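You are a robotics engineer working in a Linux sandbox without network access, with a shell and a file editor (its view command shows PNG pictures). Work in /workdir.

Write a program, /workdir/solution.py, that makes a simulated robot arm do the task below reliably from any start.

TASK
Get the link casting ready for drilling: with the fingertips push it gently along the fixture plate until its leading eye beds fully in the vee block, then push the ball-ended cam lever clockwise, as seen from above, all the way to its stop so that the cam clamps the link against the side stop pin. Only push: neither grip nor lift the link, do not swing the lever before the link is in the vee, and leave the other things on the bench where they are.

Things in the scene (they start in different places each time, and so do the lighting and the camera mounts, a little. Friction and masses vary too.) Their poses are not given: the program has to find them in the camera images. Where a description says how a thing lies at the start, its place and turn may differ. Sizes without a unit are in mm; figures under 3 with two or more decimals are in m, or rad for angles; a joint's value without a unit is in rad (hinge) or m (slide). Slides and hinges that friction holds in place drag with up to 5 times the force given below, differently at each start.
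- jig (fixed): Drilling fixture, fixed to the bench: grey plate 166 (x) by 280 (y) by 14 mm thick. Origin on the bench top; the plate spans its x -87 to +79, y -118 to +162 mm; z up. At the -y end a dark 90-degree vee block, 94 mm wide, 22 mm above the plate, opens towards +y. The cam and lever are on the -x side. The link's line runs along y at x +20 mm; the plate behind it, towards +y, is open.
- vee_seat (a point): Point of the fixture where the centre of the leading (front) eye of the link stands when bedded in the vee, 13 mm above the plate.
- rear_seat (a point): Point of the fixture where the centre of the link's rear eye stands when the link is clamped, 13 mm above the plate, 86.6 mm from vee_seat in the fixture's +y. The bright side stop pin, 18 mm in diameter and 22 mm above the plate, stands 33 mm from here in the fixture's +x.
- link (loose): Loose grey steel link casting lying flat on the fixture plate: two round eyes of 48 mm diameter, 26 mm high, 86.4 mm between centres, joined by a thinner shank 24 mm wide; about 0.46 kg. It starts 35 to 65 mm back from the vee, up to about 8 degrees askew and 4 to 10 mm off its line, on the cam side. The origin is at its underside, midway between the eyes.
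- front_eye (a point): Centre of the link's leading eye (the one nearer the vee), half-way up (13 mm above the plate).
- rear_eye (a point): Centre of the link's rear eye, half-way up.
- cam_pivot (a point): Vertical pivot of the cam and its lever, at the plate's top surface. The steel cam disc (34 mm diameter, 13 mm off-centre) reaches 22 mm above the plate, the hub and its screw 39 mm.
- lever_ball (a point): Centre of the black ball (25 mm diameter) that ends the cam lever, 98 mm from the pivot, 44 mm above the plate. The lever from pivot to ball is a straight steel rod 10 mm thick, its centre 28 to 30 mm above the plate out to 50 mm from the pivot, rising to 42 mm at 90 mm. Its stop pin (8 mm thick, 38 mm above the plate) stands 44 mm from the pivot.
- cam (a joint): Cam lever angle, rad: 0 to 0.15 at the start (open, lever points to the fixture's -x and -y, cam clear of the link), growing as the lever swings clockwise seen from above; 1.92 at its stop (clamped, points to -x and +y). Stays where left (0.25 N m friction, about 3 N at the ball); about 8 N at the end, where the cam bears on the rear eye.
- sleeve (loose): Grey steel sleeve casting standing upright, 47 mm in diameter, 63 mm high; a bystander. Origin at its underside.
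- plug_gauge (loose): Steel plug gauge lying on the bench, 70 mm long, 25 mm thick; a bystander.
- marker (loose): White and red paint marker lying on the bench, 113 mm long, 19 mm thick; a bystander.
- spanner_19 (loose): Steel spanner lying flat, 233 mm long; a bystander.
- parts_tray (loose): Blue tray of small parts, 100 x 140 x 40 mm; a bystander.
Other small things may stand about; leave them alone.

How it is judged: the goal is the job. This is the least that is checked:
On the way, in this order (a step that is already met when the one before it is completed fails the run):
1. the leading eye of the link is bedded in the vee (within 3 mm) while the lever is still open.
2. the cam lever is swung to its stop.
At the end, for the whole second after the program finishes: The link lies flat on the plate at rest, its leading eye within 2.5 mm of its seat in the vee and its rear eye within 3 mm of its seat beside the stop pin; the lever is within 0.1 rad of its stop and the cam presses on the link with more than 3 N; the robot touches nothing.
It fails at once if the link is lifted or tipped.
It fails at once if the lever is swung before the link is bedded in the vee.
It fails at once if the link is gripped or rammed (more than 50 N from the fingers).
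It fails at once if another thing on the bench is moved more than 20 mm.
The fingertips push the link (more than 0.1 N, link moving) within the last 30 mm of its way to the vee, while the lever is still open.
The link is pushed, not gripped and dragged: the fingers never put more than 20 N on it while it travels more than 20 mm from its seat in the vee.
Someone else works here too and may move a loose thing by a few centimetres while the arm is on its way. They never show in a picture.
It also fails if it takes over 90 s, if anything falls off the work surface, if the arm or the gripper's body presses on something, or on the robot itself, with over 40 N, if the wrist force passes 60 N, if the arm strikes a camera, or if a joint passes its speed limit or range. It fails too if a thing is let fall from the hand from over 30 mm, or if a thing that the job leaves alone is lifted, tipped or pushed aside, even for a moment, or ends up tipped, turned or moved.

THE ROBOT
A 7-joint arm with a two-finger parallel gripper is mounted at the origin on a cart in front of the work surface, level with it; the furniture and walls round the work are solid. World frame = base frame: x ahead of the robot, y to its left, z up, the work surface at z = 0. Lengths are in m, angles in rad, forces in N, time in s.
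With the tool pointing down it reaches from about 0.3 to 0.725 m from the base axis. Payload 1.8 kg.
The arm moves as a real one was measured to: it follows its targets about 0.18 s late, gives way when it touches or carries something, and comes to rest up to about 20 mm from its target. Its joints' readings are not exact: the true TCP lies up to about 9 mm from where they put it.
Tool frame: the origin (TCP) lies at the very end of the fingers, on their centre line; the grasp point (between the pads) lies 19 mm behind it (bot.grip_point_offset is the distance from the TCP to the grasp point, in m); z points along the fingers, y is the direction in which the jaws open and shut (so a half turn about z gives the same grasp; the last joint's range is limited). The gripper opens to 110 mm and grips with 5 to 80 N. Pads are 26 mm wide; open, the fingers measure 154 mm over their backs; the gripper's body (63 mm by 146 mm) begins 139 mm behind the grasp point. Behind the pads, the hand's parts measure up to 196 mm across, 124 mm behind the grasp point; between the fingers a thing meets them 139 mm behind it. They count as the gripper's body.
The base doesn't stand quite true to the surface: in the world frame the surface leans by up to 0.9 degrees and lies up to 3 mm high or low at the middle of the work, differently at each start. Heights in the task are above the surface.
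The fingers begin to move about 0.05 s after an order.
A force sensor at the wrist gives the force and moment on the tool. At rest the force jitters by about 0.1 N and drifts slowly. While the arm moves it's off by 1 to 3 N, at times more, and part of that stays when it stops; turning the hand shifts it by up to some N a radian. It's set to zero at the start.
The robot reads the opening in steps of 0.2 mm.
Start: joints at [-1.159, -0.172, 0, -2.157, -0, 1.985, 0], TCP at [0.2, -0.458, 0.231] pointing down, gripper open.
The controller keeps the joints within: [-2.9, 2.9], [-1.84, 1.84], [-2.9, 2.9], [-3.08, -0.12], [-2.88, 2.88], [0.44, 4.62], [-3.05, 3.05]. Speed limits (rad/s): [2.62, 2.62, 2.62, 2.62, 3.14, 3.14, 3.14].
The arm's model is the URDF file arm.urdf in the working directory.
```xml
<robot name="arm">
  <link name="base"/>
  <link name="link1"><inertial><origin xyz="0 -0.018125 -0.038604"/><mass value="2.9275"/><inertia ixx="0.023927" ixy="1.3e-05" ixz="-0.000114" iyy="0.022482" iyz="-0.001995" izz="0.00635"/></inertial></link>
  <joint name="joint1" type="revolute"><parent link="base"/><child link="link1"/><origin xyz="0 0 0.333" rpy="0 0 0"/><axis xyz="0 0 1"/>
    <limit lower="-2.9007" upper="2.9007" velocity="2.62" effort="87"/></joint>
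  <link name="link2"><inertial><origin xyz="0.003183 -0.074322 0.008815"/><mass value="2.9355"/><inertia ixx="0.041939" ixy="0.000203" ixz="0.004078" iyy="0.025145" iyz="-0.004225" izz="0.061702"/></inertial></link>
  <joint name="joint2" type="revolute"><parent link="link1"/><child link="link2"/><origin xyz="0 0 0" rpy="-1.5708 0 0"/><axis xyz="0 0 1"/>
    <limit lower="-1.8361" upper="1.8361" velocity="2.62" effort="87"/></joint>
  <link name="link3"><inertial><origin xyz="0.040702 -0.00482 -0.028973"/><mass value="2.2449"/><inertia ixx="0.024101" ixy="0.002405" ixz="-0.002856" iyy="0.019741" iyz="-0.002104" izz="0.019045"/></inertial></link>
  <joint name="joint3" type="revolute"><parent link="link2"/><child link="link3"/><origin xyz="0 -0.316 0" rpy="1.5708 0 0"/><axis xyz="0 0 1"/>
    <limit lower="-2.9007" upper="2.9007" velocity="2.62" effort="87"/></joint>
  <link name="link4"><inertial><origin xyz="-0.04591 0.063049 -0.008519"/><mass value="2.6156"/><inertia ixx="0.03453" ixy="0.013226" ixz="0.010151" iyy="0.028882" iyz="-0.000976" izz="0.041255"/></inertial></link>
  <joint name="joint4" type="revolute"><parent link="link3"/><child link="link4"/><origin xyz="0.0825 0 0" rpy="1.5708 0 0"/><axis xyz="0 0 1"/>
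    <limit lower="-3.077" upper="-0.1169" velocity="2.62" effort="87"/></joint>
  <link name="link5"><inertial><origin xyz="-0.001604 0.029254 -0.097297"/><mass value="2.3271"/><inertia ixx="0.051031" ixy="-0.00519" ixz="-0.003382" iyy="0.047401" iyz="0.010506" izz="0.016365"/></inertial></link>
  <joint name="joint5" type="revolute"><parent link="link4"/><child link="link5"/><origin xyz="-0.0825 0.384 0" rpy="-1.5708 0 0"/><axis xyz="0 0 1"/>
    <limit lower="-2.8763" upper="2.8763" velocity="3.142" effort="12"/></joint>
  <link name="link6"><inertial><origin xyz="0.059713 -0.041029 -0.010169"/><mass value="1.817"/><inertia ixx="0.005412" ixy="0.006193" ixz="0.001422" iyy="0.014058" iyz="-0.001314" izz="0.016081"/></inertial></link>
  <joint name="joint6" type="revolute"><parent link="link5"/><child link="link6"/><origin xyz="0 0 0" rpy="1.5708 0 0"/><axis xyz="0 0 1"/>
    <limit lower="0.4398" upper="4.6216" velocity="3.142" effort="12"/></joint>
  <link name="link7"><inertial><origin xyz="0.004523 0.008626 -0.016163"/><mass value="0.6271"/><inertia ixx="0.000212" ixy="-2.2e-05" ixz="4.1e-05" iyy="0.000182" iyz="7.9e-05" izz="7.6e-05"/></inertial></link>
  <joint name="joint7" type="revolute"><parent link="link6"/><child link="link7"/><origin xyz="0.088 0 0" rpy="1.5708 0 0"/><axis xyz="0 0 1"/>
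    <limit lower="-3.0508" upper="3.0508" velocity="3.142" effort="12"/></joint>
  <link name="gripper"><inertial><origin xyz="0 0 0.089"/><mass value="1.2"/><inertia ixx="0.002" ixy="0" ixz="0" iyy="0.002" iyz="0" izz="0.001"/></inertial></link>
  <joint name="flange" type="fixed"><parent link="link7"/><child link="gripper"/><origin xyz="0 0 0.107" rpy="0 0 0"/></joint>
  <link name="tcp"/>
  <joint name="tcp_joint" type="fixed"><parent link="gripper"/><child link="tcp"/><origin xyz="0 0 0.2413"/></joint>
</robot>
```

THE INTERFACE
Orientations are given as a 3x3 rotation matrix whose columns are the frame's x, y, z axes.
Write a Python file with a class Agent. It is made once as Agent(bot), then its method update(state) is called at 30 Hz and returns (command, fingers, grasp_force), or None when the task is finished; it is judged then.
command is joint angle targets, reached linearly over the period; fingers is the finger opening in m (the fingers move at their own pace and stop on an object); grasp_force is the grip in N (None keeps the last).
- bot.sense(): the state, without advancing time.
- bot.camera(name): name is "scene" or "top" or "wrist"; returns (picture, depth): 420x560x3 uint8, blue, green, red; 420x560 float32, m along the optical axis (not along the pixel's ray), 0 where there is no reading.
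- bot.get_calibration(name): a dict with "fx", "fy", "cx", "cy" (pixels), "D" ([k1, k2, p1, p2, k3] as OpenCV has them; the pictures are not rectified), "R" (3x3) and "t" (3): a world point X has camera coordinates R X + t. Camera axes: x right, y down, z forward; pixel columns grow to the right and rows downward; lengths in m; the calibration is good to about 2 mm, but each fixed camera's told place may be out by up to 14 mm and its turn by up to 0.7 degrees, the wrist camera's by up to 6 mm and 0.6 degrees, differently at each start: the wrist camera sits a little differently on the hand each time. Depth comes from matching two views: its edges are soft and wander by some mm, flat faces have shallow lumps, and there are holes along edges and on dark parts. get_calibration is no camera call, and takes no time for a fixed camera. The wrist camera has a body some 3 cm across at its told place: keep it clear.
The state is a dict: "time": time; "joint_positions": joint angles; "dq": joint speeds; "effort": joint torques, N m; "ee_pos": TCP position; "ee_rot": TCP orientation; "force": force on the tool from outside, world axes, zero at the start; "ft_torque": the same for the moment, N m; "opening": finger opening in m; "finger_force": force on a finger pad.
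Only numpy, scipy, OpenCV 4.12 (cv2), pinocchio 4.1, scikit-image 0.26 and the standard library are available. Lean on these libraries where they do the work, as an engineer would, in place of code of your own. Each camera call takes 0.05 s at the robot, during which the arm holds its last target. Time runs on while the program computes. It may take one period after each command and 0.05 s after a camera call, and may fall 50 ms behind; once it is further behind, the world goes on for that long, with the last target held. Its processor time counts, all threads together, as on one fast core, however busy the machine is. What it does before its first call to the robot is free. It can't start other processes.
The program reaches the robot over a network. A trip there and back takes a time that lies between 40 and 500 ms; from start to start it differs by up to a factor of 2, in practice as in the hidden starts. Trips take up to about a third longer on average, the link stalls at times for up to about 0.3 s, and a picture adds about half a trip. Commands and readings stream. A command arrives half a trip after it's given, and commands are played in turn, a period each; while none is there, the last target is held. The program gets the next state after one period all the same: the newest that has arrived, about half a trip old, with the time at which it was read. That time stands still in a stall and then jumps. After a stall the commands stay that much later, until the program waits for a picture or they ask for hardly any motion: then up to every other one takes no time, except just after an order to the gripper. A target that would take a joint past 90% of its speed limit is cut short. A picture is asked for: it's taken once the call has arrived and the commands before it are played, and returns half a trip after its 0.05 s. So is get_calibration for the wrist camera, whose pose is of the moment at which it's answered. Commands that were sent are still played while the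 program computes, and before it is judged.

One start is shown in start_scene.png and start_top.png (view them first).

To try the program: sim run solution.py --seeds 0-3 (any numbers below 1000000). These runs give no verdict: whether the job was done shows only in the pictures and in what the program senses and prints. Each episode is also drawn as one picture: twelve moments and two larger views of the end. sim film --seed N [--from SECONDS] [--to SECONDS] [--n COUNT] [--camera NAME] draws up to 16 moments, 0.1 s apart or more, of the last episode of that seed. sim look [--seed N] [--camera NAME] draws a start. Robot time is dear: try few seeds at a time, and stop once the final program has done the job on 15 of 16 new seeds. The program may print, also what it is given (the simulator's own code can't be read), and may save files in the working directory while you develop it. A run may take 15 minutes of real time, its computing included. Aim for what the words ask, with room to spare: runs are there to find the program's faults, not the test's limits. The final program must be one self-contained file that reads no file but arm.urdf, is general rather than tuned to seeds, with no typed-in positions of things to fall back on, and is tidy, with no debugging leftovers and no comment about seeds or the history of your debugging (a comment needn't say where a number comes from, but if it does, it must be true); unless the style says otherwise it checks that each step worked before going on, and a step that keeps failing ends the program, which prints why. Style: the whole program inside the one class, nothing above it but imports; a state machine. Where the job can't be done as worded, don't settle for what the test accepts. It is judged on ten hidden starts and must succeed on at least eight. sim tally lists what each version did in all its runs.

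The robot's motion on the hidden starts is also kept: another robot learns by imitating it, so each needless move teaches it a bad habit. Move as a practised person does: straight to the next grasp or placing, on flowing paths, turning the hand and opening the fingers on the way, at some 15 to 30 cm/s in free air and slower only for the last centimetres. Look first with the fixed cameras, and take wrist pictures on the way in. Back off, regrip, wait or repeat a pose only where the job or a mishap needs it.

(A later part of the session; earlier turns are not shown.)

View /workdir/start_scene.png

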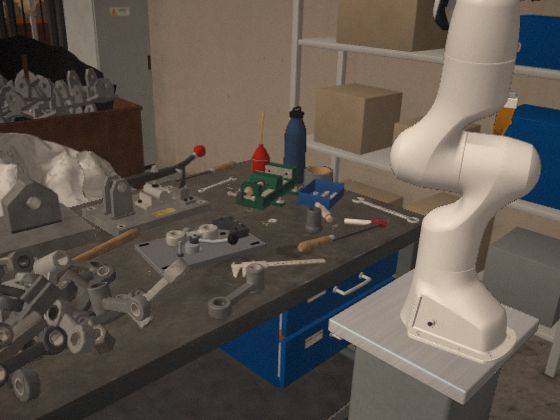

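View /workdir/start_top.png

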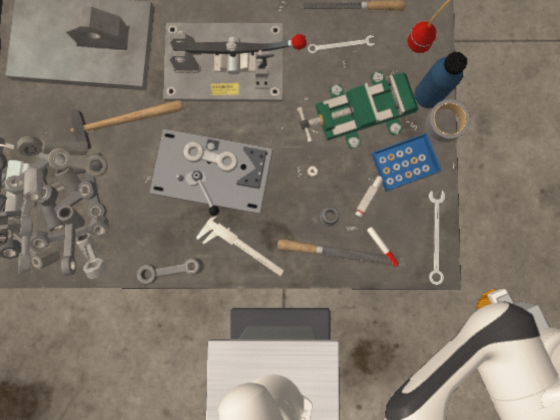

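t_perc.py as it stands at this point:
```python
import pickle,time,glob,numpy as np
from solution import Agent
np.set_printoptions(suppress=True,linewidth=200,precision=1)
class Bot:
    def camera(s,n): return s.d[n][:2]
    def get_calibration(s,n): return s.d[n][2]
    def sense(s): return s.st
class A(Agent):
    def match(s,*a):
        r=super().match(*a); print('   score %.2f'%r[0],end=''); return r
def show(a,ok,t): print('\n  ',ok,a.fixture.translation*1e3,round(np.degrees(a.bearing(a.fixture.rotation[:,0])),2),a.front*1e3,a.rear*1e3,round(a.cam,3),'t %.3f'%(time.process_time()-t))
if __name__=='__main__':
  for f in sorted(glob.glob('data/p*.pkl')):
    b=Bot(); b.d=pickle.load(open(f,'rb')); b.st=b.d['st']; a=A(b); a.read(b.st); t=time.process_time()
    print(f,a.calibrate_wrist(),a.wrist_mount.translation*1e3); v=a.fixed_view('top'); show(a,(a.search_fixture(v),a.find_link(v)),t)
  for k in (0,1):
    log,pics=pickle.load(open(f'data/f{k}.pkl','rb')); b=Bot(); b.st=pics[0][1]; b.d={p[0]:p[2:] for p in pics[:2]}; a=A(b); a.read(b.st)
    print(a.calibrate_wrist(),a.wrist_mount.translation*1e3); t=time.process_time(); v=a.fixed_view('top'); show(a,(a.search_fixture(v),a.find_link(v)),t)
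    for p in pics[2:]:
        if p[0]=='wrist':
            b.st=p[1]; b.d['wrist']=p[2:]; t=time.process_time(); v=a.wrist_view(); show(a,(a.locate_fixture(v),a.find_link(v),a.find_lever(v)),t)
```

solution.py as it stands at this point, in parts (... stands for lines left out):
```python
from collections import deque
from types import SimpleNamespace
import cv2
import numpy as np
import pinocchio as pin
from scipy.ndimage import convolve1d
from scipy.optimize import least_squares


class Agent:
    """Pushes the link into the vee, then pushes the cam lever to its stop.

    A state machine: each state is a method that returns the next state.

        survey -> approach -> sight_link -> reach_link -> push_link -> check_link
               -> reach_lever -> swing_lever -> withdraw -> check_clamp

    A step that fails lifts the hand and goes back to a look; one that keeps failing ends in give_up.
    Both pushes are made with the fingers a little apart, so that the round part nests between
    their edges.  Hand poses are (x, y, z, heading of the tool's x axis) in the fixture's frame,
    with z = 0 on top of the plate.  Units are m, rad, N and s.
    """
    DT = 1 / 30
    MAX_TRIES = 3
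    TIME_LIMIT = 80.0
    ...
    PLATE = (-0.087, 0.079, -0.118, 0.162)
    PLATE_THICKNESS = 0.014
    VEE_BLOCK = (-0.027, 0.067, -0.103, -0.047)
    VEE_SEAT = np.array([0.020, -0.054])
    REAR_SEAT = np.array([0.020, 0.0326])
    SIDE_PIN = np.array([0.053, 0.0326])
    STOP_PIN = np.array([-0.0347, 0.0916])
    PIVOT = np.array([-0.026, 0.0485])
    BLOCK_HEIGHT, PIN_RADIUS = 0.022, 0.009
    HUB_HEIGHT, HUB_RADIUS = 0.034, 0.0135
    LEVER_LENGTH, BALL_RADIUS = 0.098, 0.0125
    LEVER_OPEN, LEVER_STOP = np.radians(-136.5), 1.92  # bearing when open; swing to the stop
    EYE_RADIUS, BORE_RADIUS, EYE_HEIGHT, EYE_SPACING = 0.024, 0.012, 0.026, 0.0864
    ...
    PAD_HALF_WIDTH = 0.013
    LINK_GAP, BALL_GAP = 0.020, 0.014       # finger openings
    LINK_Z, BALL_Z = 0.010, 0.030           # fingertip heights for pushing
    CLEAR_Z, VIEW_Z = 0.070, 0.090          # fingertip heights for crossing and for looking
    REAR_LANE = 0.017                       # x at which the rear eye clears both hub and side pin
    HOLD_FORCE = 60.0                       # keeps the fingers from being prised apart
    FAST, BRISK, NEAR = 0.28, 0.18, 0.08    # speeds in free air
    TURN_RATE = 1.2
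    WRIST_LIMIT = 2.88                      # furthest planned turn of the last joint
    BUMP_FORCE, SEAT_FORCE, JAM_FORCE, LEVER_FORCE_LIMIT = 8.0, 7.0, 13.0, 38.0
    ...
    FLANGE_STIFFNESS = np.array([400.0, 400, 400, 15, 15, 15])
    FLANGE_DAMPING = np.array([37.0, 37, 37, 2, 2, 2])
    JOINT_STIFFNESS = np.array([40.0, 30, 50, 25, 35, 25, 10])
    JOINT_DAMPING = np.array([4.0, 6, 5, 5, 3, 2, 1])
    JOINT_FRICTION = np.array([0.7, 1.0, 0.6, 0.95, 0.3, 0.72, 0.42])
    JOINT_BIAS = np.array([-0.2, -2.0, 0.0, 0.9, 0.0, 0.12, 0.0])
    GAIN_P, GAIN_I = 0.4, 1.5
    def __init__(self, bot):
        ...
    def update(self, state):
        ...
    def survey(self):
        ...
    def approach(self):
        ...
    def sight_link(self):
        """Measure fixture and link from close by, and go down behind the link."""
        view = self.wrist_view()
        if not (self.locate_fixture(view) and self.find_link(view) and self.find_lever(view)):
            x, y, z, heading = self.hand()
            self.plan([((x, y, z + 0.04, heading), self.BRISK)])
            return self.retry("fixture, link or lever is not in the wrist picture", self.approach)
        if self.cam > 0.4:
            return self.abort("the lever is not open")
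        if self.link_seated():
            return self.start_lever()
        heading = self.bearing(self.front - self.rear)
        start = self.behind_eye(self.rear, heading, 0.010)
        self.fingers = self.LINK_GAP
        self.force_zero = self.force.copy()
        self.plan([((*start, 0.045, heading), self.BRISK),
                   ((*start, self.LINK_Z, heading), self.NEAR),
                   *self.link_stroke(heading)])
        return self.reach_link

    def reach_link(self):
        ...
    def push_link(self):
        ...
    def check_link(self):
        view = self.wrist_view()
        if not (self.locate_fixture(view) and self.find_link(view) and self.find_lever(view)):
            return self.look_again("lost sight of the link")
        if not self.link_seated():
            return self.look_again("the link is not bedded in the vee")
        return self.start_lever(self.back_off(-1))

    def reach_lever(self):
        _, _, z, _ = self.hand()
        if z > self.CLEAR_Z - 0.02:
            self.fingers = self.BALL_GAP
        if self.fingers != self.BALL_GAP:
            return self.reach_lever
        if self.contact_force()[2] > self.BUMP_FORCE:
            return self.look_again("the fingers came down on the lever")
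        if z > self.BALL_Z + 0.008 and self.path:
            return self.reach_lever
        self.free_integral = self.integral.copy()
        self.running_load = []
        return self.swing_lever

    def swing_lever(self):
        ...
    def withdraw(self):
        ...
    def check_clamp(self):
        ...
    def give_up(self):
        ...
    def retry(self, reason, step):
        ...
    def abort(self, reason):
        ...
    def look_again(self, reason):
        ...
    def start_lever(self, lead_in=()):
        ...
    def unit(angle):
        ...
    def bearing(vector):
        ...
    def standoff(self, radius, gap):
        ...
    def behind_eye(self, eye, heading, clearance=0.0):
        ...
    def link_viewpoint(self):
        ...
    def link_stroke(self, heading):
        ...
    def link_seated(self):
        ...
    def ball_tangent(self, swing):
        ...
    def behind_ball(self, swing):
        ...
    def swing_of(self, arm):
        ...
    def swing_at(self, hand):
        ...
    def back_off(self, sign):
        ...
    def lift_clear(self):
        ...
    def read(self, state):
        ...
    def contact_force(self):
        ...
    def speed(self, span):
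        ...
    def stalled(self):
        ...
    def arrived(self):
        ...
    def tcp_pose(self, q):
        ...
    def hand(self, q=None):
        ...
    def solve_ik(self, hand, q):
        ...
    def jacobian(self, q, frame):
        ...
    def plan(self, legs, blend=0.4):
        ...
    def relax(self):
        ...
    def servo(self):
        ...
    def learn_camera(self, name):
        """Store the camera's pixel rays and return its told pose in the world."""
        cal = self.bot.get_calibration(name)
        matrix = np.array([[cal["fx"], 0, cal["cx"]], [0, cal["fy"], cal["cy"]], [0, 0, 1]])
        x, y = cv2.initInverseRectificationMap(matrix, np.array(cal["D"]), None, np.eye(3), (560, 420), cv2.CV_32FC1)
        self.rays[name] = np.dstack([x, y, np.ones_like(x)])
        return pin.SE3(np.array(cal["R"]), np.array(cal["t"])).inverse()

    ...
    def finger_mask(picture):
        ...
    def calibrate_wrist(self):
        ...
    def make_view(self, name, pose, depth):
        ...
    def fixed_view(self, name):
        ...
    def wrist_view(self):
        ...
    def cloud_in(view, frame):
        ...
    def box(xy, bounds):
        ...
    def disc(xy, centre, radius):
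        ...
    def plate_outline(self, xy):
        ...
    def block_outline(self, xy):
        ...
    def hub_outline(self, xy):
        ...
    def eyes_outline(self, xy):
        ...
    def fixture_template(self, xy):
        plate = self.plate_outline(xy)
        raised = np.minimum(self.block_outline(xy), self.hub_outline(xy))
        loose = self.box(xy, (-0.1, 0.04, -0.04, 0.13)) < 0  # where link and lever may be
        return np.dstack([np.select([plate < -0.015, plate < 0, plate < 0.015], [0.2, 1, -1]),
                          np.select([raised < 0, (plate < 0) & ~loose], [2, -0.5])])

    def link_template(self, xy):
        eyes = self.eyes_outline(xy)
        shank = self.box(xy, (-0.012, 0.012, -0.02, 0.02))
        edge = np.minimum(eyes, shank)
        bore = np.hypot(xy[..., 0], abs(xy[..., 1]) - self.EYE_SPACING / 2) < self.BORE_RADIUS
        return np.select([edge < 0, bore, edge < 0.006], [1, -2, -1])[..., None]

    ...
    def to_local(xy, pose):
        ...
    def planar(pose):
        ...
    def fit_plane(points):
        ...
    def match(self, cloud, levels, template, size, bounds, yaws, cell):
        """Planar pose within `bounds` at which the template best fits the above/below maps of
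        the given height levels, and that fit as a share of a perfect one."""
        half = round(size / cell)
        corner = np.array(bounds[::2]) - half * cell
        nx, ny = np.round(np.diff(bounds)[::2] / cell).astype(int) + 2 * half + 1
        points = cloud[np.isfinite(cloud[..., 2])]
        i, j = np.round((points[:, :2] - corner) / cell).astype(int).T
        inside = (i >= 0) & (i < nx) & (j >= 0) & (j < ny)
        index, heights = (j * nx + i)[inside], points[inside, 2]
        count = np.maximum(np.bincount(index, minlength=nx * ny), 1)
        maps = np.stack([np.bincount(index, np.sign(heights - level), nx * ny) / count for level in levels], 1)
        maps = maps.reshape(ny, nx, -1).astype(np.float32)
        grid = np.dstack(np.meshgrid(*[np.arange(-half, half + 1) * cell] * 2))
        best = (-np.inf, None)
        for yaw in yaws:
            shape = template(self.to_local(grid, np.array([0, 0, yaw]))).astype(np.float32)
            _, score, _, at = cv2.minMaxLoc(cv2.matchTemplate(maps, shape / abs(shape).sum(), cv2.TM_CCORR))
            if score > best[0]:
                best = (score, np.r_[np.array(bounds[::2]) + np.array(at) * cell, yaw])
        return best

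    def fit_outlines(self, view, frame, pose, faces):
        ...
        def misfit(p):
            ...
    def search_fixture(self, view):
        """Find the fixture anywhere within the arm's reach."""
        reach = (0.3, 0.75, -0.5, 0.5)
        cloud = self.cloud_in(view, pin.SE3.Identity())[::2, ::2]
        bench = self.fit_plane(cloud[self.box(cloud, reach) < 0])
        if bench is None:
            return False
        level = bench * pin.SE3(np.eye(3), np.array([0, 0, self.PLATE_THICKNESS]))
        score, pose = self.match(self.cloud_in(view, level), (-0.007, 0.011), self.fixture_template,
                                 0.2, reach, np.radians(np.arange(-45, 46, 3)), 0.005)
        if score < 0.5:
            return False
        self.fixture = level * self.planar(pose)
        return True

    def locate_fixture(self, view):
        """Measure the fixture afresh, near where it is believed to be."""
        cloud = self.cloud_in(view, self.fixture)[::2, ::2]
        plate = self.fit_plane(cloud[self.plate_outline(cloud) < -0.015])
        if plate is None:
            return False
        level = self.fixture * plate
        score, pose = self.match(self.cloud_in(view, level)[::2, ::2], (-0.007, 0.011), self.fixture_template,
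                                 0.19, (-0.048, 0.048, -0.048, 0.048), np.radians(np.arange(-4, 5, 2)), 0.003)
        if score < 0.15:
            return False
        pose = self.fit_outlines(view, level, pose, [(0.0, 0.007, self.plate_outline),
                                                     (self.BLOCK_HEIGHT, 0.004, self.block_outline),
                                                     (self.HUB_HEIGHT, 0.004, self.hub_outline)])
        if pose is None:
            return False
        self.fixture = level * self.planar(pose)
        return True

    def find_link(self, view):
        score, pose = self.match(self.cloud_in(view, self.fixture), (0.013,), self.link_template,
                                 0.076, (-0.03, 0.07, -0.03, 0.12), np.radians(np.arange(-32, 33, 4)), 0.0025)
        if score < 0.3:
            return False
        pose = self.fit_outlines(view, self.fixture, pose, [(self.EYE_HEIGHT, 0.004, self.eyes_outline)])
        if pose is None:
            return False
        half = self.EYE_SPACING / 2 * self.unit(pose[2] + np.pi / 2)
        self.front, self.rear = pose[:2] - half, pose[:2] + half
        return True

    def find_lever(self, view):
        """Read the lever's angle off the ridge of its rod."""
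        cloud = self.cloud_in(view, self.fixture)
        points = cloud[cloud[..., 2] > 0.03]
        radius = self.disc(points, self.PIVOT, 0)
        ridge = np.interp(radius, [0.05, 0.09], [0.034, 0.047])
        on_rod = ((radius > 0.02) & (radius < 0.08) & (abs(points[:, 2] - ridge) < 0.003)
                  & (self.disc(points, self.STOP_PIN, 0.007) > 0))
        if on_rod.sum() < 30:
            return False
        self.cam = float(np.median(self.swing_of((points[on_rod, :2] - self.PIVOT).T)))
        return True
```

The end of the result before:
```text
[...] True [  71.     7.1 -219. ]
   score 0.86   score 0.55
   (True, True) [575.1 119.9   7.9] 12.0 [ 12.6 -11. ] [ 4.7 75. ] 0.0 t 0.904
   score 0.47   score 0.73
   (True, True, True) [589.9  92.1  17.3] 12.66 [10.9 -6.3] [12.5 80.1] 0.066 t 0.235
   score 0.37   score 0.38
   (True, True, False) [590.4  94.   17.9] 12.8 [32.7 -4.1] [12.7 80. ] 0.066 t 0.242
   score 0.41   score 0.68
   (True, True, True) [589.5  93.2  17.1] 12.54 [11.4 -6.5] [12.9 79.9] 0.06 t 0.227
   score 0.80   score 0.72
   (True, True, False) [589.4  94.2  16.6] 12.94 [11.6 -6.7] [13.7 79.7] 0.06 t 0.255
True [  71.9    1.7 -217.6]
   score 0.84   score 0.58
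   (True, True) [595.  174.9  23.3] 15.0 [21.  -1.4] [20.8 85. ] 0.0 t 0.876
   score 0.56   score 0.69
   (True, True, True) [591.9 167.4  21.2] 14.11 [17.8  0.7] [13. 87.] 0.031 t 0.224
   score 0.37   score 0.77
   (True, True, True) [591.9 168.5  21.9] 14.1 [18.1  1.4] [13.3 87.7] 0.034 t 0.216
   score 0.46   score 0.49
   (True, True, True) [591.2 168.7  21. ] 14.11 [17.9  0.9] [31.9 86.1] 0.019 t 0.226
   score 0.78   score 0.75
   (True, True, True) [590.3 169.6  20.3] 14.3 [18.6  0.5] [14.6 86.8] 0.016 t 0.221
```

```bash
cd /workdir; OMP_NUM_THREADS=1 python -m cProfile -s tottime t_perc.py | grep -A22 tottime
cat > t_arm.py <<'E'
import numpy as np, pinocchio as pin, pickle, sys
from collections import deque
np.set_printoptions(suppress=True,linewidth=200,precision=1)
m=pin.buildModelFromUrdf('arm.urdf'); d=m.createData(); fl=m.getFrameId('gripper'); tc=m.getFrameId('tcp')
FC=np.array([.75,1.05,.7,1.05,.3,.78,.46]); ARM=np.diag([.4,.5,.3,.1,.05,.05,.03])
class Arm:
    def __init__(s,q,delay,db=0):
        s.q=q.copy(); s.v=np.zeros(7); s.Q=deque([q.copy()]*delay); s.last=q.copy(); s.db=db; s.ext=lambda p,v:np.zeros(3); s.t=0; s.F=np.zeros(3)
    def step(s,c):
        s.Q.append(c.copy()); c=s.Q.popleft(); n=8; h=1/30/n
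        for i in range(n):
            qd=s.last+(c-s.last)*(i+1)/n
            J=pin.computeFrameJacobian(m,d,s.q,fl,pin.LOCAL_WORLD_ALIGNED); Jt=pin.computeFrameJacobian(m,d,s.q,tc,pin.LOCAL_WORLD_ALIGNED)[:3]; pin.framesForwardKinematics(m,d,s.q); p=d.oMf[tc].translation.copy()
            K=J.T*[400,400,400,15,15,15]@J+np.diag([40,30,50,25,35,25,10]); D=J.T*[37,37,37,2,2,2]@J+np.diag([4,6,5,5,3,2,1])
            s.F=s.ext(p,Jt@s.v); M=pin.crba(m,d,s.q)+ARM
            bias=np.array([-.25,-1.-(np.hypot(*p[:2])-.42)*5.5,0,.95,0,.14,0])+s.db
            Ai=np.linalg.inv(M+h*D); v=Ai@(M@s.v+h*(K@(qd-s.q)-bias+Jt.T@s.F)); f=np.zeros(7)
            for _ in range(6):
                for j in range(7):
                    g=np.clip(f[j]-v[j]/Ai[j,j],-FC[j]*h,FC[j]*h); v+=Ai[:,j]*(g-f[j]); f[j]=g
            s.v=v; s.q=s.q+h*v
        s.last=c; s.t+=1/30
        return dict(time=s.t,joint_positions=s.q.copy(),dq=s.v.copy(),ee_pos=p,force=s.F.copy(),opening=.02)
if __name__=='__main__':
    log,pics=pickle.load(open('data/f0.pkl','rb')); a=Arm(log[0][1],4)
    for i,(st,q,p) in enumerate(log):
        r=a.step(log[max(i-1,0)][1])
        if i%16==0: print(i,(st['joint_positions']-q)*1e3,(r['joint_positions']-q)*1e3)
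E
OMP_NUM_THREADS=1 python t_arm.py
```

```text
   ncalls  tottime  percall  cumtime  percall filename:lineno(function)
      656    7.816    0.012    7.816    0.012 {matchTemplate}
       20    0.968    0.048    0.968    0.048 {initInverseRectificationMap}
       36    0.512    0.014    8.958    0.249 solution.py:537(match)
    93/89    0.176    0.002    0.187    0.002 {built-in method _imp.create_dynamic}
       72    0.117    0.002    0.117    0.002 {method 'round' of 'numpy.ndarray' objects}
     2310    0.102    0.000    0.106    0.000 solution.py:515(to_local)
       26    0.082    0.003    0.299    0.011 solution.py:559(fit_outlines)
      512    0.081    0.000    0.081    0.000 {built-in method marshal.loads}
     1908    0.075    0.000    0.075    0.000 solution.py:474(box)
     1250    0.064    0.000    0.064    0.000 solution.py:480(disc)
       88    0.055    0.001    0.055    0.001 {transform}
      406    0.048    0.000    0.053    0.000 _shape_base_impl.py:676(dstack)
     1006    0.043    0.000    0.081    0.000 _function_base_impl.py:804(select)
       10    0.041    0.004    0.041    0.004 {built-in method _pickle.load}
       18    0.038    0.002    0.041    0.002 solution.py:453(make_view)
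       18    0.035    0.002    0.075    0.004 solution.py:524(fit_plane)
     3000    0.034    0.000    0.034    0.000 {method 'astype' of 'numpy.ndarray' objects}
    93/76    0.032    0.000    0.091    0.001 {built-in method _imp.exec_dynamic}
     1159    0.027    0.000    0.030    0.000 solution.py:495(eyes_outline)
      350    0.027    0.000    0.238    0.001 solution.py:499(fixture_template)
    13548    0.027    0.000    0.027    0.000 {built-in method numpy.array}
      617    0.025    0.000    0.081    0.000 solution.py:487(block_outline)
0 [-0.   3.   0.   3.9  0.  -3.9 -0. ] [ 0.   0.1  0.  -0.  -0.  -0.   0. ]
16 [-42.7  49.    0.   56.5   0.  -12.3 -51. ] [-40.7  48.1   0.   52.6   0.   -8.3 -51. ]
32 [-175.1  166.2    0.   171.2   -0.   -33.  -215.7] [-155.7  151.2    0.   152.3   -0.   -29.  -192. ]
48 [-348.4   65.6    3.7   91.5    0.   -59.5 -401.3] [-277.8   35.4    0.    59.4   -0.   -56.3 -326.2]
64 [-286.9 -221.2    9.  -175.7   -0.   -50.7 -338. ] [-203.8 -216.8    0.  -178.7    0.   -37.6 -257.9]
80 [-130.8 -249.2    9.  -279.7    0.    29.8 -169.7] [ -82.8 -195.5    0.  -232.1   -0.    31.6 -126.1]
96 [ -37.2  -97.3    9.  -148.1   -0.    66.3  -58.4] [ -18.5  -62.1    0.  -108.8   -0.    58.4  -44.3]
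112 [-10.1 -10.9   9.  -34.9  -0.   35.9 -22. ] [ -2.3  -3.1   0.  -26.6  -0.   34.2 -20. ]
128 [-10.   -9.5   9.  -31.2   0.   33.3 -21.7] [ -2.3  -3.1   0.  -25.6  -0.   33.  -19.8]
144 [-25.2 -34.7   9.  -29.2  -0.    6.  -36.8] [-17.4 -28.4   0.  -23.5  -0.    5.7 -34.6]
160 [-38.1 -78.2   9.  -41.6  -0.  -53.3 -48.5] [-24.2 -63.1   0.  -37.1  -0.  -41.5 -41. ]
176 [ -7.6  -2.9   8.4 -17.2  -0.   -7.8 -19.9] [  0.9   5.1   0.  -10.2  -0.   -3.7 -17.8]
192 [ -7.6  -2.9   8.1 -13.1   0.   -7.8 -20. ] [  0.8   5.   -0.   -7.3  -0.   -3.7 -17.8]
208 [  0.    1.5   7.8  -6.2   0.  -10.3 -12.3] [  8.5   9.4  -0.   -0.4  -0.   -6.2 -10.1]
224 [ 30.1  20.9  -0.6  24.    0.  -21.1  24.9] [ 27.9  28.7  -1.4  29.8  -0.  -17.   27.1]
240 [ 24.6  37.3  -0.9  46.9   0.  -30.1  37.8] [ 21.9  43.8  -1.4  51.3  -0.  -26.   37. ]
256 [  6.4  37.5  -0.9  42.8   0.  -29.4  20.1] [  6.4  35.4  -1.4  40.5  -0.  -26.8  21.9]
272 [  5.3  35.4  -0.9  40.2  -0.  -28.9  18.9] [  6.   34.6  -1.4  39.   -0.  -26.2  21.2]
288 [  5.4  36.7  -0.9  41.6   0.  -29.   27.5] [  6.   35.9  -1.4  40.4  -0.  -26.3  29.9]
304 [ 11.3 105.1  -0.9 115.7  -0.  -34.9 460. ] [ 11.5  99.1  -1.4 108.2  -0.  -31.7 408.7]
320 [  9.3 104.3  -1.  112.3   0.1 -31.9 427.3] [  9.3  90.6  -1.4  96.7   0.  -30.9 367. ]
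336 [  5.5  33.1  -1.   38.3   0.  -27.2  35.8] [  6.6  28.4  -1.4  32.5   0.  -27.6  32.8]
352 [  5.5  31.   -1.   33.2   0.  -24.1  18.7] [  6.6  28.2  -1.4  30.2   0.  -25.6  21.6]
368 [  5.5  31.   -1.   33.2   0.  -24.2  18.6] [  6.5  28.2  -1.4  30.2   0.  -25.6  21.5]
```

```bash
cd /workdir; python - <<'E'
s=open('solution.py').read()
def rep(a,b):
    global s
    assert s.count(a)==1,a
    s=s.replace(a,b)
rep('''        x, y = cv2.initInverseRectificationMap(matrix, np.array(cal["D"]), None, np.eye(3), (560, 420), cv2.CV_32FC1)
''','''        undo = -np.array(cal["D"])  # the distortion is slight, so its negative undoes it
        x, y = cv2.initUndistortRectifyMap(np.eye(3), undo, None, matrix, (560, 420), cv2.CV_32FC1)
''')
rep('''        return np.dstack([np.select([plate < -0.015, plate < 0, plate < 0.015], [0.2, 1, -1]),
                          np.select([raised < 0, (plate < 0) & ~loose], [2, -0.5])])''','''        return np.float32([np.select([plate < -0.015, plate < 0, plate < 0.015], [0.2, 1, -1]),
                           np.select([raised < 0, (plate < 0) & ~loose], [2, -0.5])])''')
rep("return np.select([edge < 0, bore, edge < 0.006], [1, -2, -1])[..., None]","return np.float32([np.select([edge < 0, bore, edge < 0.006], [1, -2, -1])])")
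rep('''        maps = np.stack([np.bincount(index, np.sign(heights - level), nx * ny) / count for level in levels], 1)
        maps = maps.reshape(ny, nx, -1).astype(np.float32)
''','''        maps = np.float32([np.bincount(index, np.sign(heights - level), nx * ny) / count for level in levels])
''')
rep('''            shape = template(self.to_local(grid, np.array([0, 0, yaw]))).astype(np.float32)
            _, score, _, at = cv2.minMaxLoc(cv2.matchTemplate(maps, shape / abs(shape).sum(), cv2.TM_CCORR))
''','''            shapes = template(self.to_local(grid, np.array([0, 0, yaw])))
            scores = sum(cv2.matchTemplate(seen.reshape(ny, nx), shape, cv2.TM_CCORR)
                         for seen, shape in zip(maps, shapes))
            _, score, _, at = cv2.minMaxLoc(scores / abs(shapes).sum())
''')
rep("self.match(self.cloud_in(view, level), (-0.007","self.match(self.cloud_in(view, level)[::2, ::2], (-0.007")
rep("np.arange(-45, 46, 3)), 0.005)","np.arange(-44, 45, 4)), 0.007)")
rep("np.radians(np.arange(-4, 5, 2)), 0.003)","np.radians([-3, 0, 3]), 0.004)")
rep('''        score, pose = self.match(self.cloud_in(view, self.fixture), (0.013,), self.link_template,
                                 0.076, (-0.03, 0.07, -0.03, 0.12), np.radians(np.arange(-32, 33, 4)), 0.0025)''','''        cloud = self.cloud_in(view, self.fixture)
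        points = cloud[self.plate_outline(cloud) < 0.03]
        score, pose = self.match(points, (0.013,), self.link_template,
                                 0.075, (-0.03, 0.069, -0.03, 0.12), np.radians(np.arange(-30, 31, 6)), 0.003)''')
rep('''        self.front, self.rear = pose[:2] - half, pose[:2] + half
''','''        eyes = pose[:2] - half, pose[:2] + half
        tops = points[abs(points[:, 2] - self.EYE_HEIGHT) < 0.006]
        seen = [np.sum(self.disc(tops, eye, self.EYE_RADIUS) < 0) for eye in eyes]
        if min(seen) < 0.2 * max(seen):
            return False
        self.front, self.rear = eyes
''')
open('solution.py','w').write(s)
E
OMP_NUM_THREADS=1 python t_perc.py | grep -v '^data'
cat > t_run.py <<'E'
from t_arm import *
from solution import Agent
def run(delay=6,fl=15,db=0,yaw=-.2,link=((10,11),(6,97)),verbose=False,**kw):
    F=pin.SE3(pin.exp3(np.array([0,0,yaw])),np.array([.58,.13,.014]))
    W=dict(y=link[1][1]/1e3,cam=.07)
    class A(Agent):
        def calibrate_wrist(s): s.wrist_mount=1; return True
        def fixed_view(s,n): pass
        def wrist_view(s):
            for _ in range(delay+3): st=arm.step(cmd)
            s.read(st)
        def search_fixture(s,v): s.fixture=F; return True
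        locate_fixture=search_fixture
        def find_link(s,v):
            s.front,s.rear=np.array(link)/1e3
            if W['y']<.034: s.front,s.rear=s.VEE_SEAT,s.REAR_SEAT
            return True
        def find_lever(s,v): s.cam=W['cam']; return True
    for k,v in kw.items(): setattr(A,k,v)
    a=A(None); q=np.array([-1.159,-.172,0,-2.157,0,1.985,0]); arm=Arm(q,delay,db); cmd=q
    def ext(p,v):
        h=a.hand(arm.q) if a.fixture else None; f=np.zeros(2)
        if h is None: return np.zeros(3)
        if h[2]<.026 and abs(h[0]-.015)<.03:
            pen=W['y']+.0348-h[1]
            if pen>0: W['y']=max(.0326,min(W['y'],h[1]-.0348+2/8000)); f[1]=8000*(W['y']+.0348-h[1])
        if h[2]<.045 and h[0]<-.04:
            sw=a.swing_at(h); L=fl+5*np.clip((W['cam']-1.7)/.2,0,1)
            if W['cam']<sw<W['cam']+.2: W['cam']=min(1.92,max(W['cam'],sw-L/8000/.098)); f=-8000*.098*(sw-W['cam'])*a.ball_tangent(sw)
        return F.rotation[:,:2]@f
    arm.ext=ext; st=arm.step(q); R={}; refs=[]
    for i in range(1500):
        r=a.update(st)
        if r is None: break
        cmd=r[0]; h=a.hand(); refs.append(a.hand(a.sent[-1])); n=a.step.__name__
        P=np.array(refs[-40:]); P=np.stack([np.interp(np.arange(0,len(P)-.99,.1),np.arange(len(P)),c) for c in P.T],1); e=h-P[np.argmin(np.linalg.norm(P[:,:3]-h[:3],axis=1))]
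        R.setdefault(n,[]).append(np.r_[e[:3]*1e3,np.linalg.norm(st['force']),abs(st['dq']).max()])
        if verbose and i%5==0: print(f"{st['time']:.1f}",n,h*[1e3,1e3,1e3,57.3],e*[1e3,1e3,1e3,57.3],np.linalg.norm(st['force']).round(1))
        st=arm.step(cmd)
    print(delay,fl,kw,f"T={st['time']:.1f}",{k:abs(np.array(v)).max(0) for k,v in R.items() if k in('reach_link','push_link','reach_lever','swing_lever')})
if __name__=='__main__':
    run(verbose=True)
E
OMP_NUM_THREADS=1 python t_run.py
```

```text
   score 0.81   score 0.63
   (True, True) [594.  178.9  23.3] 12.0 [21.1 -0.4] [ 5.1 84.5] 0.0 t 0.123
   score 0.85   score 0.64
   (True, True) [572.9 115.8  25. ] -12.0 [11.5  1.9] [12.1 88.3] 0.0 t 0.107
   score 0.83   score 0.59
   (True, True) [593.8 109.1  18.5] 0.0 [-2.  -7.6] [12.9 77.5] 0.0 t 0.085
   score 0.81   score 0.61
   (True, True) [573.1 115.9   7.9] 12.0 [15.4 -8.1] [17.3 78.3] 0.0 t 0.086
   score 0.80   score 0.64
   (True, True) [580.1  46.    5.1] -12.0 [10.5 -5.7] [20.5 80.1] 0.0 t 0.081
   score 0.83   score 0.61
   (True, True) [572.7 157.8  16.3] -8.01 [14.9  4.3] [ 7.4 90.4] 0.0 t 0.087
   score 0.78   score 0.63
   (True, True) [573.1  74.1  20. ] -4.0 [21.8 -7.4] [11.9 78.4] 0.0 t 0.083
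   score 0.82   score 0.58
   (True, True) [594.  122.8   5.1] -8.0 [ 8.5 -7.5] [11.9 78.8] 0.0 t 0.076
True [  71.1    7.1 -219. ]
   score 0.81   score 0.61
   (True, True) [573.1 115.9   7.9] 12.0 [15.4 -8.1] [17.3 78.3] 0.0 t 0.075
   score 0.48   score 0.69
   (True, True, True) [589.9  92.1  17.3] 12.67 [10.9 -6.3] [12.5 80.1] 0.066 t 0.093
   score 0.37   score 0.36
   (True, False, False) [590.4  94.   17.9] 12.8 [10.9 -6.3] [12.5 80.1] 0.066 t 0.093
   score 0.41   score 0.65
   (True, True, True) [589.5  93.2  17.1] 12.54 [11.4 -6.5] [12.9 79.9] 0.06 t 0.096
   score 0.81   score 0.68
   (True, True, False) [589.3  94.3  16.6] 12.94 [11.6 -6.7] [13.8 79.6] 0.06 t 0.097
True [  71.9    1.7 -217.6]
   score 0.81   score 0.63
   (True, True) [594.  178.9  23.3] 12.0 [21.1 -0.4] [ 5.1 84.5] 0.0 t 0.072
   score 0.57   score 0.65
   (True, True, True) [591.9 167.4  21.2] 14.11 [17.8  0.7] [13. 87.] 0.031 t 0.095
   score 0.37   score 0.72
   (True, True, True) [591.9 168.5  21.9] 14.1 [18.1  1.4] [13.3 87.7] 0.034 t 0.095
   score 0.45   score 0.45
   (True, False, True) [591.2 168.7  21. ] 14.11 [18.1  1.4] [13.3 87.7] 0.019 t 0.097
   score 0.79   score 0.68
   (True, True, True) [590.3 169.6  20.3] 14.3 [18.6  0.4] [14.6 86.8] 0.015 t 0.096
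0.0 approach [-255.5 -651.9  217.1  -55. ] [ 0. -0.  0.  0.] 0.0
0.2 approach [-255.6 -651.7  216.3  -55. ] [-0.2 -0.1 -0.8  0. ] 0.0
0.4 approach [-255.6 -651.7  216.2  -55. ] [-0.2 -0.1 -0.9  0. ] 0.0
0.5 approach [-254.5 -647.8  216.9  -55.1] [-0.4  0.3  0.4  0. ] 0.0
0.7 approach [-248.5 -630.5  215.4  -55.8] [-0.9  0.8  1.4  0. ] 0.0
0.9 approach [-236.5 -597.6  210.2  -57.4] [-0.9  0.8  1.2 -0. ] 0.0
1.0 approach [-221.7 -554.3  202.7  -59.3] [-1.   0.4  0.9  0. ] 0.0
1.2 approach [-207.2 -509.4  195.5  -61.2] [-1.4  0.9  1.2  0.1] 0.0
1.4 approach [-193.  -466.   189.   -63.2] [-1.8  0.6  1.9  0.1] 0.0
1.5 approach [-178.5 -423.7  182.3  -65.1] [-1.2  1.1  2.  -0. ] 0.0
1.7 approach [-163.5 -381.   174.8  -67.1] [-0.8  0.3  1.7 -0. ] 0.0
1.9 approach [-148.6 -337.3  167.4  -69.1] [-0.4  0.5  1.3 -0. ] 0.0
2.0 approach [-134.3 -293.3  159.3  -71. ] [-0.9  0.   0.3  0. ] 0.0
2.2 approach [-119.9 -249.8  151.9  -72.9] [-1.  -0.  -0.2  0.1] 0.0
2.4 approach [-105.  -206.6  145.   -74.9] [-0.4  0.4 -0.3  0. ] 0.0
2.5 approach [ -89.8 -163.2  137.8  -76.9] [ 0.2  0.1 -0.6 -0. ] 0.0
2.7 approach [ -74.9 -119.3  130.2  -78.8] [ 0.6  0.1 -1.3 -0. ] 0.0
2.9 approach [-60.5 -75.4 122.4 -80.8] [ 0.1 -0.7 -2.   0. ] 0.0
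3.0 approach [-45.4 -31.3 115.1 -82.7] [ 0.5 -0.5 -2.3  0. ] 0.0
3.2 approach [-30.   12.9 107.9 -84.7] [ 1.  -1.2 -2.4  0.1] 0.0
3.4 approach [-15.5  56.4 100.8 -86.6] [ 1.2 -0.5 -2.5  0. ] 0.0
3.5 approach [ -3.3  95.4  94.  -88.4] [ 1.  -0.9 -2.6  0. ] 0.0
3.7 approach [  4.6 121.7  88.5 -89.5] [ 1.3 -1.  -3.2  0.1] 0.0
3.9 approach [  8.  131.9  86.2 -89.9] [ 2.   0.1 -3.8  0.1] 0.0
4.3 reach_link [  9.1 133.2  90.3 -90. ] [3.1 1.4 0.3 0. ] 0.0
4.5 reach_link [  8.6 132.9  90.3 -90. ] [2.6 1.1 0.3 0. ] 0.0
4.7 reach_link [  5.4 131.6  83.5 -89.8] [-0.4 -1.6 -0.5 -0.2] 0.0
4.8 reach_link [  2.9 135.9  61.3 -88.5] [-2.  -2.1 -0.5 -0.2] 0.0
5.0 reach_link [  3.1 141.2  39.  -87.5] [-0.9 -0.3 -0.  -0.1] 0.0
5.2 reach_link [  4.2 142.5  23.6 -87.5] [ 0.3  0.8 -0.1 -0.1] 0.0
5.3 push_link [  4.2 142.2  12.2 -87.5] [ 0.2  1.7 -0.8 -0.1] 0.0
5.5 push_link [  4.3 137.4   7.9 -87.4] [ 0.2  0.4 -2.3 -0. ] 0.0
5.7 push_link [  5.2 129.8   8.3 -87.3] [ 0.4 -0.  -1.7  0. ] 2.0
5.8 push_link [  6.8 125.9  11.  -87.4] [1.2 0.2 1.  0. ] 2.0
6.0 push_link [  7.2 120.8  12.3 -87.4] [0.6 0.1 2.3 0. ] 2.0
6.2 push_link [  7.7 113.9  11.5 -87.5] [-0.2 -0.1  1.5  0. ] 2.0
6.3 push_link [  9.5 107.1   9.8 -87.6] [ 0.2  0.  -0.2  0. ] 2.0
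6.5 push_link [ 11.5 100.6   8.8 -87.7] [ 0.9  0.2 -1.2  0. ] 2.0
6.7 push_link [ 12.4  94.    9.2 -87.8] [ 0.6  0.  -0.8  0. ] 2.0
6.8 push_link [ 12.9  87.6  10.5 -87.9] [-0.2 -0.   0.5  0. ] 2.0
7.0 push_link [ 14.   81.6  11.2 -87.9] [-0.3 -0.1  1.2  0. ] 2.0
7.2 push_link [ 14.8  77.3  10.7 -88. ] [-0.2 -0.1  0.7 -0. ] 2.0
7.3 push_link [ 14.8  74.3   9.5 -88.1] [-0.6 -0.1 -0.5 -0.1] 2.0
7.5 push_link [ 15.   71.5   8.9 -88.1] [-0.7 -0.  -1.1 -0. ] 2.0
7.7 push_link [ 15.5  68.2   9.4 -88. ] [-0.3 -0.  -0.6  0. ] 2.0
7.8 push_link [ 16.6  66.9  10.8 -88. ] [0.8 0.  0.8 0. ] 4.0
8.0 push_link [ 16.4  66.8  11.7 -88. ] [ 0.5  0.   1.7 -0. ] 4.9
8.2 push_link [ 15.6  66.6  11.9 -88. ] [-0.2  0.   1.9  0. ] 6.4
8.6 reach_lever [ 14.2  67.9  12.5 -87.7] [-1.1  1.4  0.8  0.3] 0.0
8.8 reach_lever [ 12.7  68.   12.3 -87.6] [-2.5 -0.1  0.3  0.4] 0.0
9.0 reach_lever [ 13.6  67.5  12.2 -87.6] [-1.7 -0.2  0.3  0.3] 0.0
9.1 reach_lever [ 14.9  70.8  12.5 -87.9] [-0.1  0.  -0.   0. ] 0.0
9.3 reach_lever [ 15.6  77.6  18.8 -87.9] [ 1.  -0.1 -0.1 -0.1] 0.0
9.5 reach_lever [ 16.   80.4  40.4 -87.7] [ 1.5  0.6  0.1 -0. ] 0.0
9.6 reach_lever [ 10.3  74.8  63.  -85.6] [-0.5 -0.2 -0.6  0.3] 0.0
9.8 reach_lever [ -5.4  55.3  69.6 -78.2] [-0.7  0.3 -0.5  0.3] 0.0
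10.0 reach_lever [-24.4  30.2  69.7 -69.5] [-0.1  0.3 -0.5 -0.2] 0.0
10.1 reach_lever [-43.9   4.9  70.2 -60.6] [-0.1  0.   0.  -0.6] 0.0
10.3 reach_lever [-62.9 -18.9  70.9 -51.9] [-0.4  0.1  0.9 -0.6] 0.0
10.5 reach_lever [-76.8 -35.8  68.4 -45.5] [-1.8 -1.1  2.5 -0.1] 0.0
10.6 reach_lever [-79.5 -39.3  58.5 -44.2] [-2.1 -1.4  0.4  0. ] 0.0
10.8 reach_lever [-78.  -38.6  44.1 -44.3] [-0.4 -0.6  0.  -0.1] 0.0
11.0 swing_lever [-79.4 -35.9  31.9 -46.6] [ 0.9  0.2 -0.7 -0.5] 0.0
11.1 swing_lever [-86.6 -30.   29.2 -53.8] [ 0.8  0.9 -1.  -2.6] 12.2
11.3 swing_lever [-87.9 -30.3  32.3 -62.3] [ -0.    0.2   2.2 -10.8] 11.7
11.5 swing_lever [-90.  -24.7  35.6 -70.4] [  1.9   2.4   5.5 -15.9] 15.0
11.6 swing_lever [-100.3   -5.6   34.8  -78.4] [  6.8   5.1   4.8 -11.1] 15.0
11.8 swing_lever [-120.6   20.    29.8  -85.9] [ 1.6  0.3 -0.2  0.8] 15.0
12.0 swing_lever [-136.8   37.9   25.2  -93.3] [-10.9  -1.1  -4.8   4.7] 15.0
12.1 swing_lever [-136.6   52.2   26.4 -102.7] [-10.2   0.4  -3.6   2.6] 15.0
12.3 swing_lever [-128.4   68.1   30.6 -112.4] [-3.8  0.8  0.5  1.8] 15.0
12.5 swing_lever [-121.    82.5   32.1 -121.1] [-0.7  0.4  2.   1.3] 15.0
12.6 swing_lever [-114.6   94.9   30.1 -125.9] [-1.3  1.   0.   0.1] 15.0
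12.8 swing_lever [-106.9  105.3   27.3 -126.3] [-2.2  2.6 -2.7 -0.2] 15.0
13.0 swing_lever [ -99.3  110.7   25.9 -126.2] [-1.7  2.1 -4.2 -0.1] 15.0
13.1 swing_lever [ -94.1  112.9   26.6 -126.3] [-0.9  1.2 -3.4 -0.1] 15.8
13.3 swing_lever [ -91.7  112.8   28.1 -126.4] [-0.1  0.1 -2.  -0.2] 16.3
13.5 swing_lever [ -88.9  113.2   29.  -126.5] [ 0.5 -0.9 -1.  -0.3] 16.9
13.6 swing_lever [ -85.9  114.1   28.9 -126.6] [ 0.9 -1.6 -1.1 -0.3] 17.7
13.8 swing_lever [ -82.8  115.8   28.2 -126.6] [ 0.8 -1.5 -1.8 -0.3] 18.6
14.0 swing_lever [ -80.2  117.3   27.7 -126.7] [ 0.6 -1.4 -2.3 -0.3] 19.3
14.1 swing_lever [ -76.2  119.    28.  -126.8] [ 0.6 -1.5 -2.  -0.3] 20.0
14.3 swing_lever [ -75.9  119.    27.3 -126.8] [ 0.7 -1.6 -2.7 -0.3] 21.1
14.5 withdraw [ -75.7  119.    27.5 -126.8] [ 0.2  0.   0.1 -0. ] 22.7
14.6 withdraw [ -78.8  117.3   25.7 -126.8] [-1.3  0.5 -2.2 -0. ] 0.0
14.8 withdraw [ -78.4  117.6   23.6 -126.8] [-1.4  0.1 -4.1 -0. ] 0.0
15.0 withdraw [ -79.7  115.1   28.  -127. ] [-0.7  0.2 -0.4 -0.2] 0.0
15.1 withdraw [ -81.2  112.2   46.7 -127.1] [ 1.6  2.4  0.1 -0.3] 0.0
15.3 withdraw [ -82.5  111.2   76.7 -127.1] [ 0.4  1.7 -0.  -0.3] 0.0
15.5 withdraw [ -83.9  110.1  102.3 -127.1] [-0.9  0.7  0.1 -0.3] 0.0
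15.6 check_clamp [ -84.2  109.7  110.9 -127.1] [-1.1  0.3  0.9 -0.3] 0.0
Done: the link is in the vee and clamped.
6 15 {} T=15.7 {'reach_link': array([3.2, 2.4, 0.6, 0. , 0.3]), 'push_link': array([1.2, 1.7, 2.3, 7. , 0.1]), 'reach_lever': array([2.5, 2. , 2.5, 7.8, 1.1]), 'swing_lever': array([12.2,  5.1,  5.6, 24. ,  1.2])}
```

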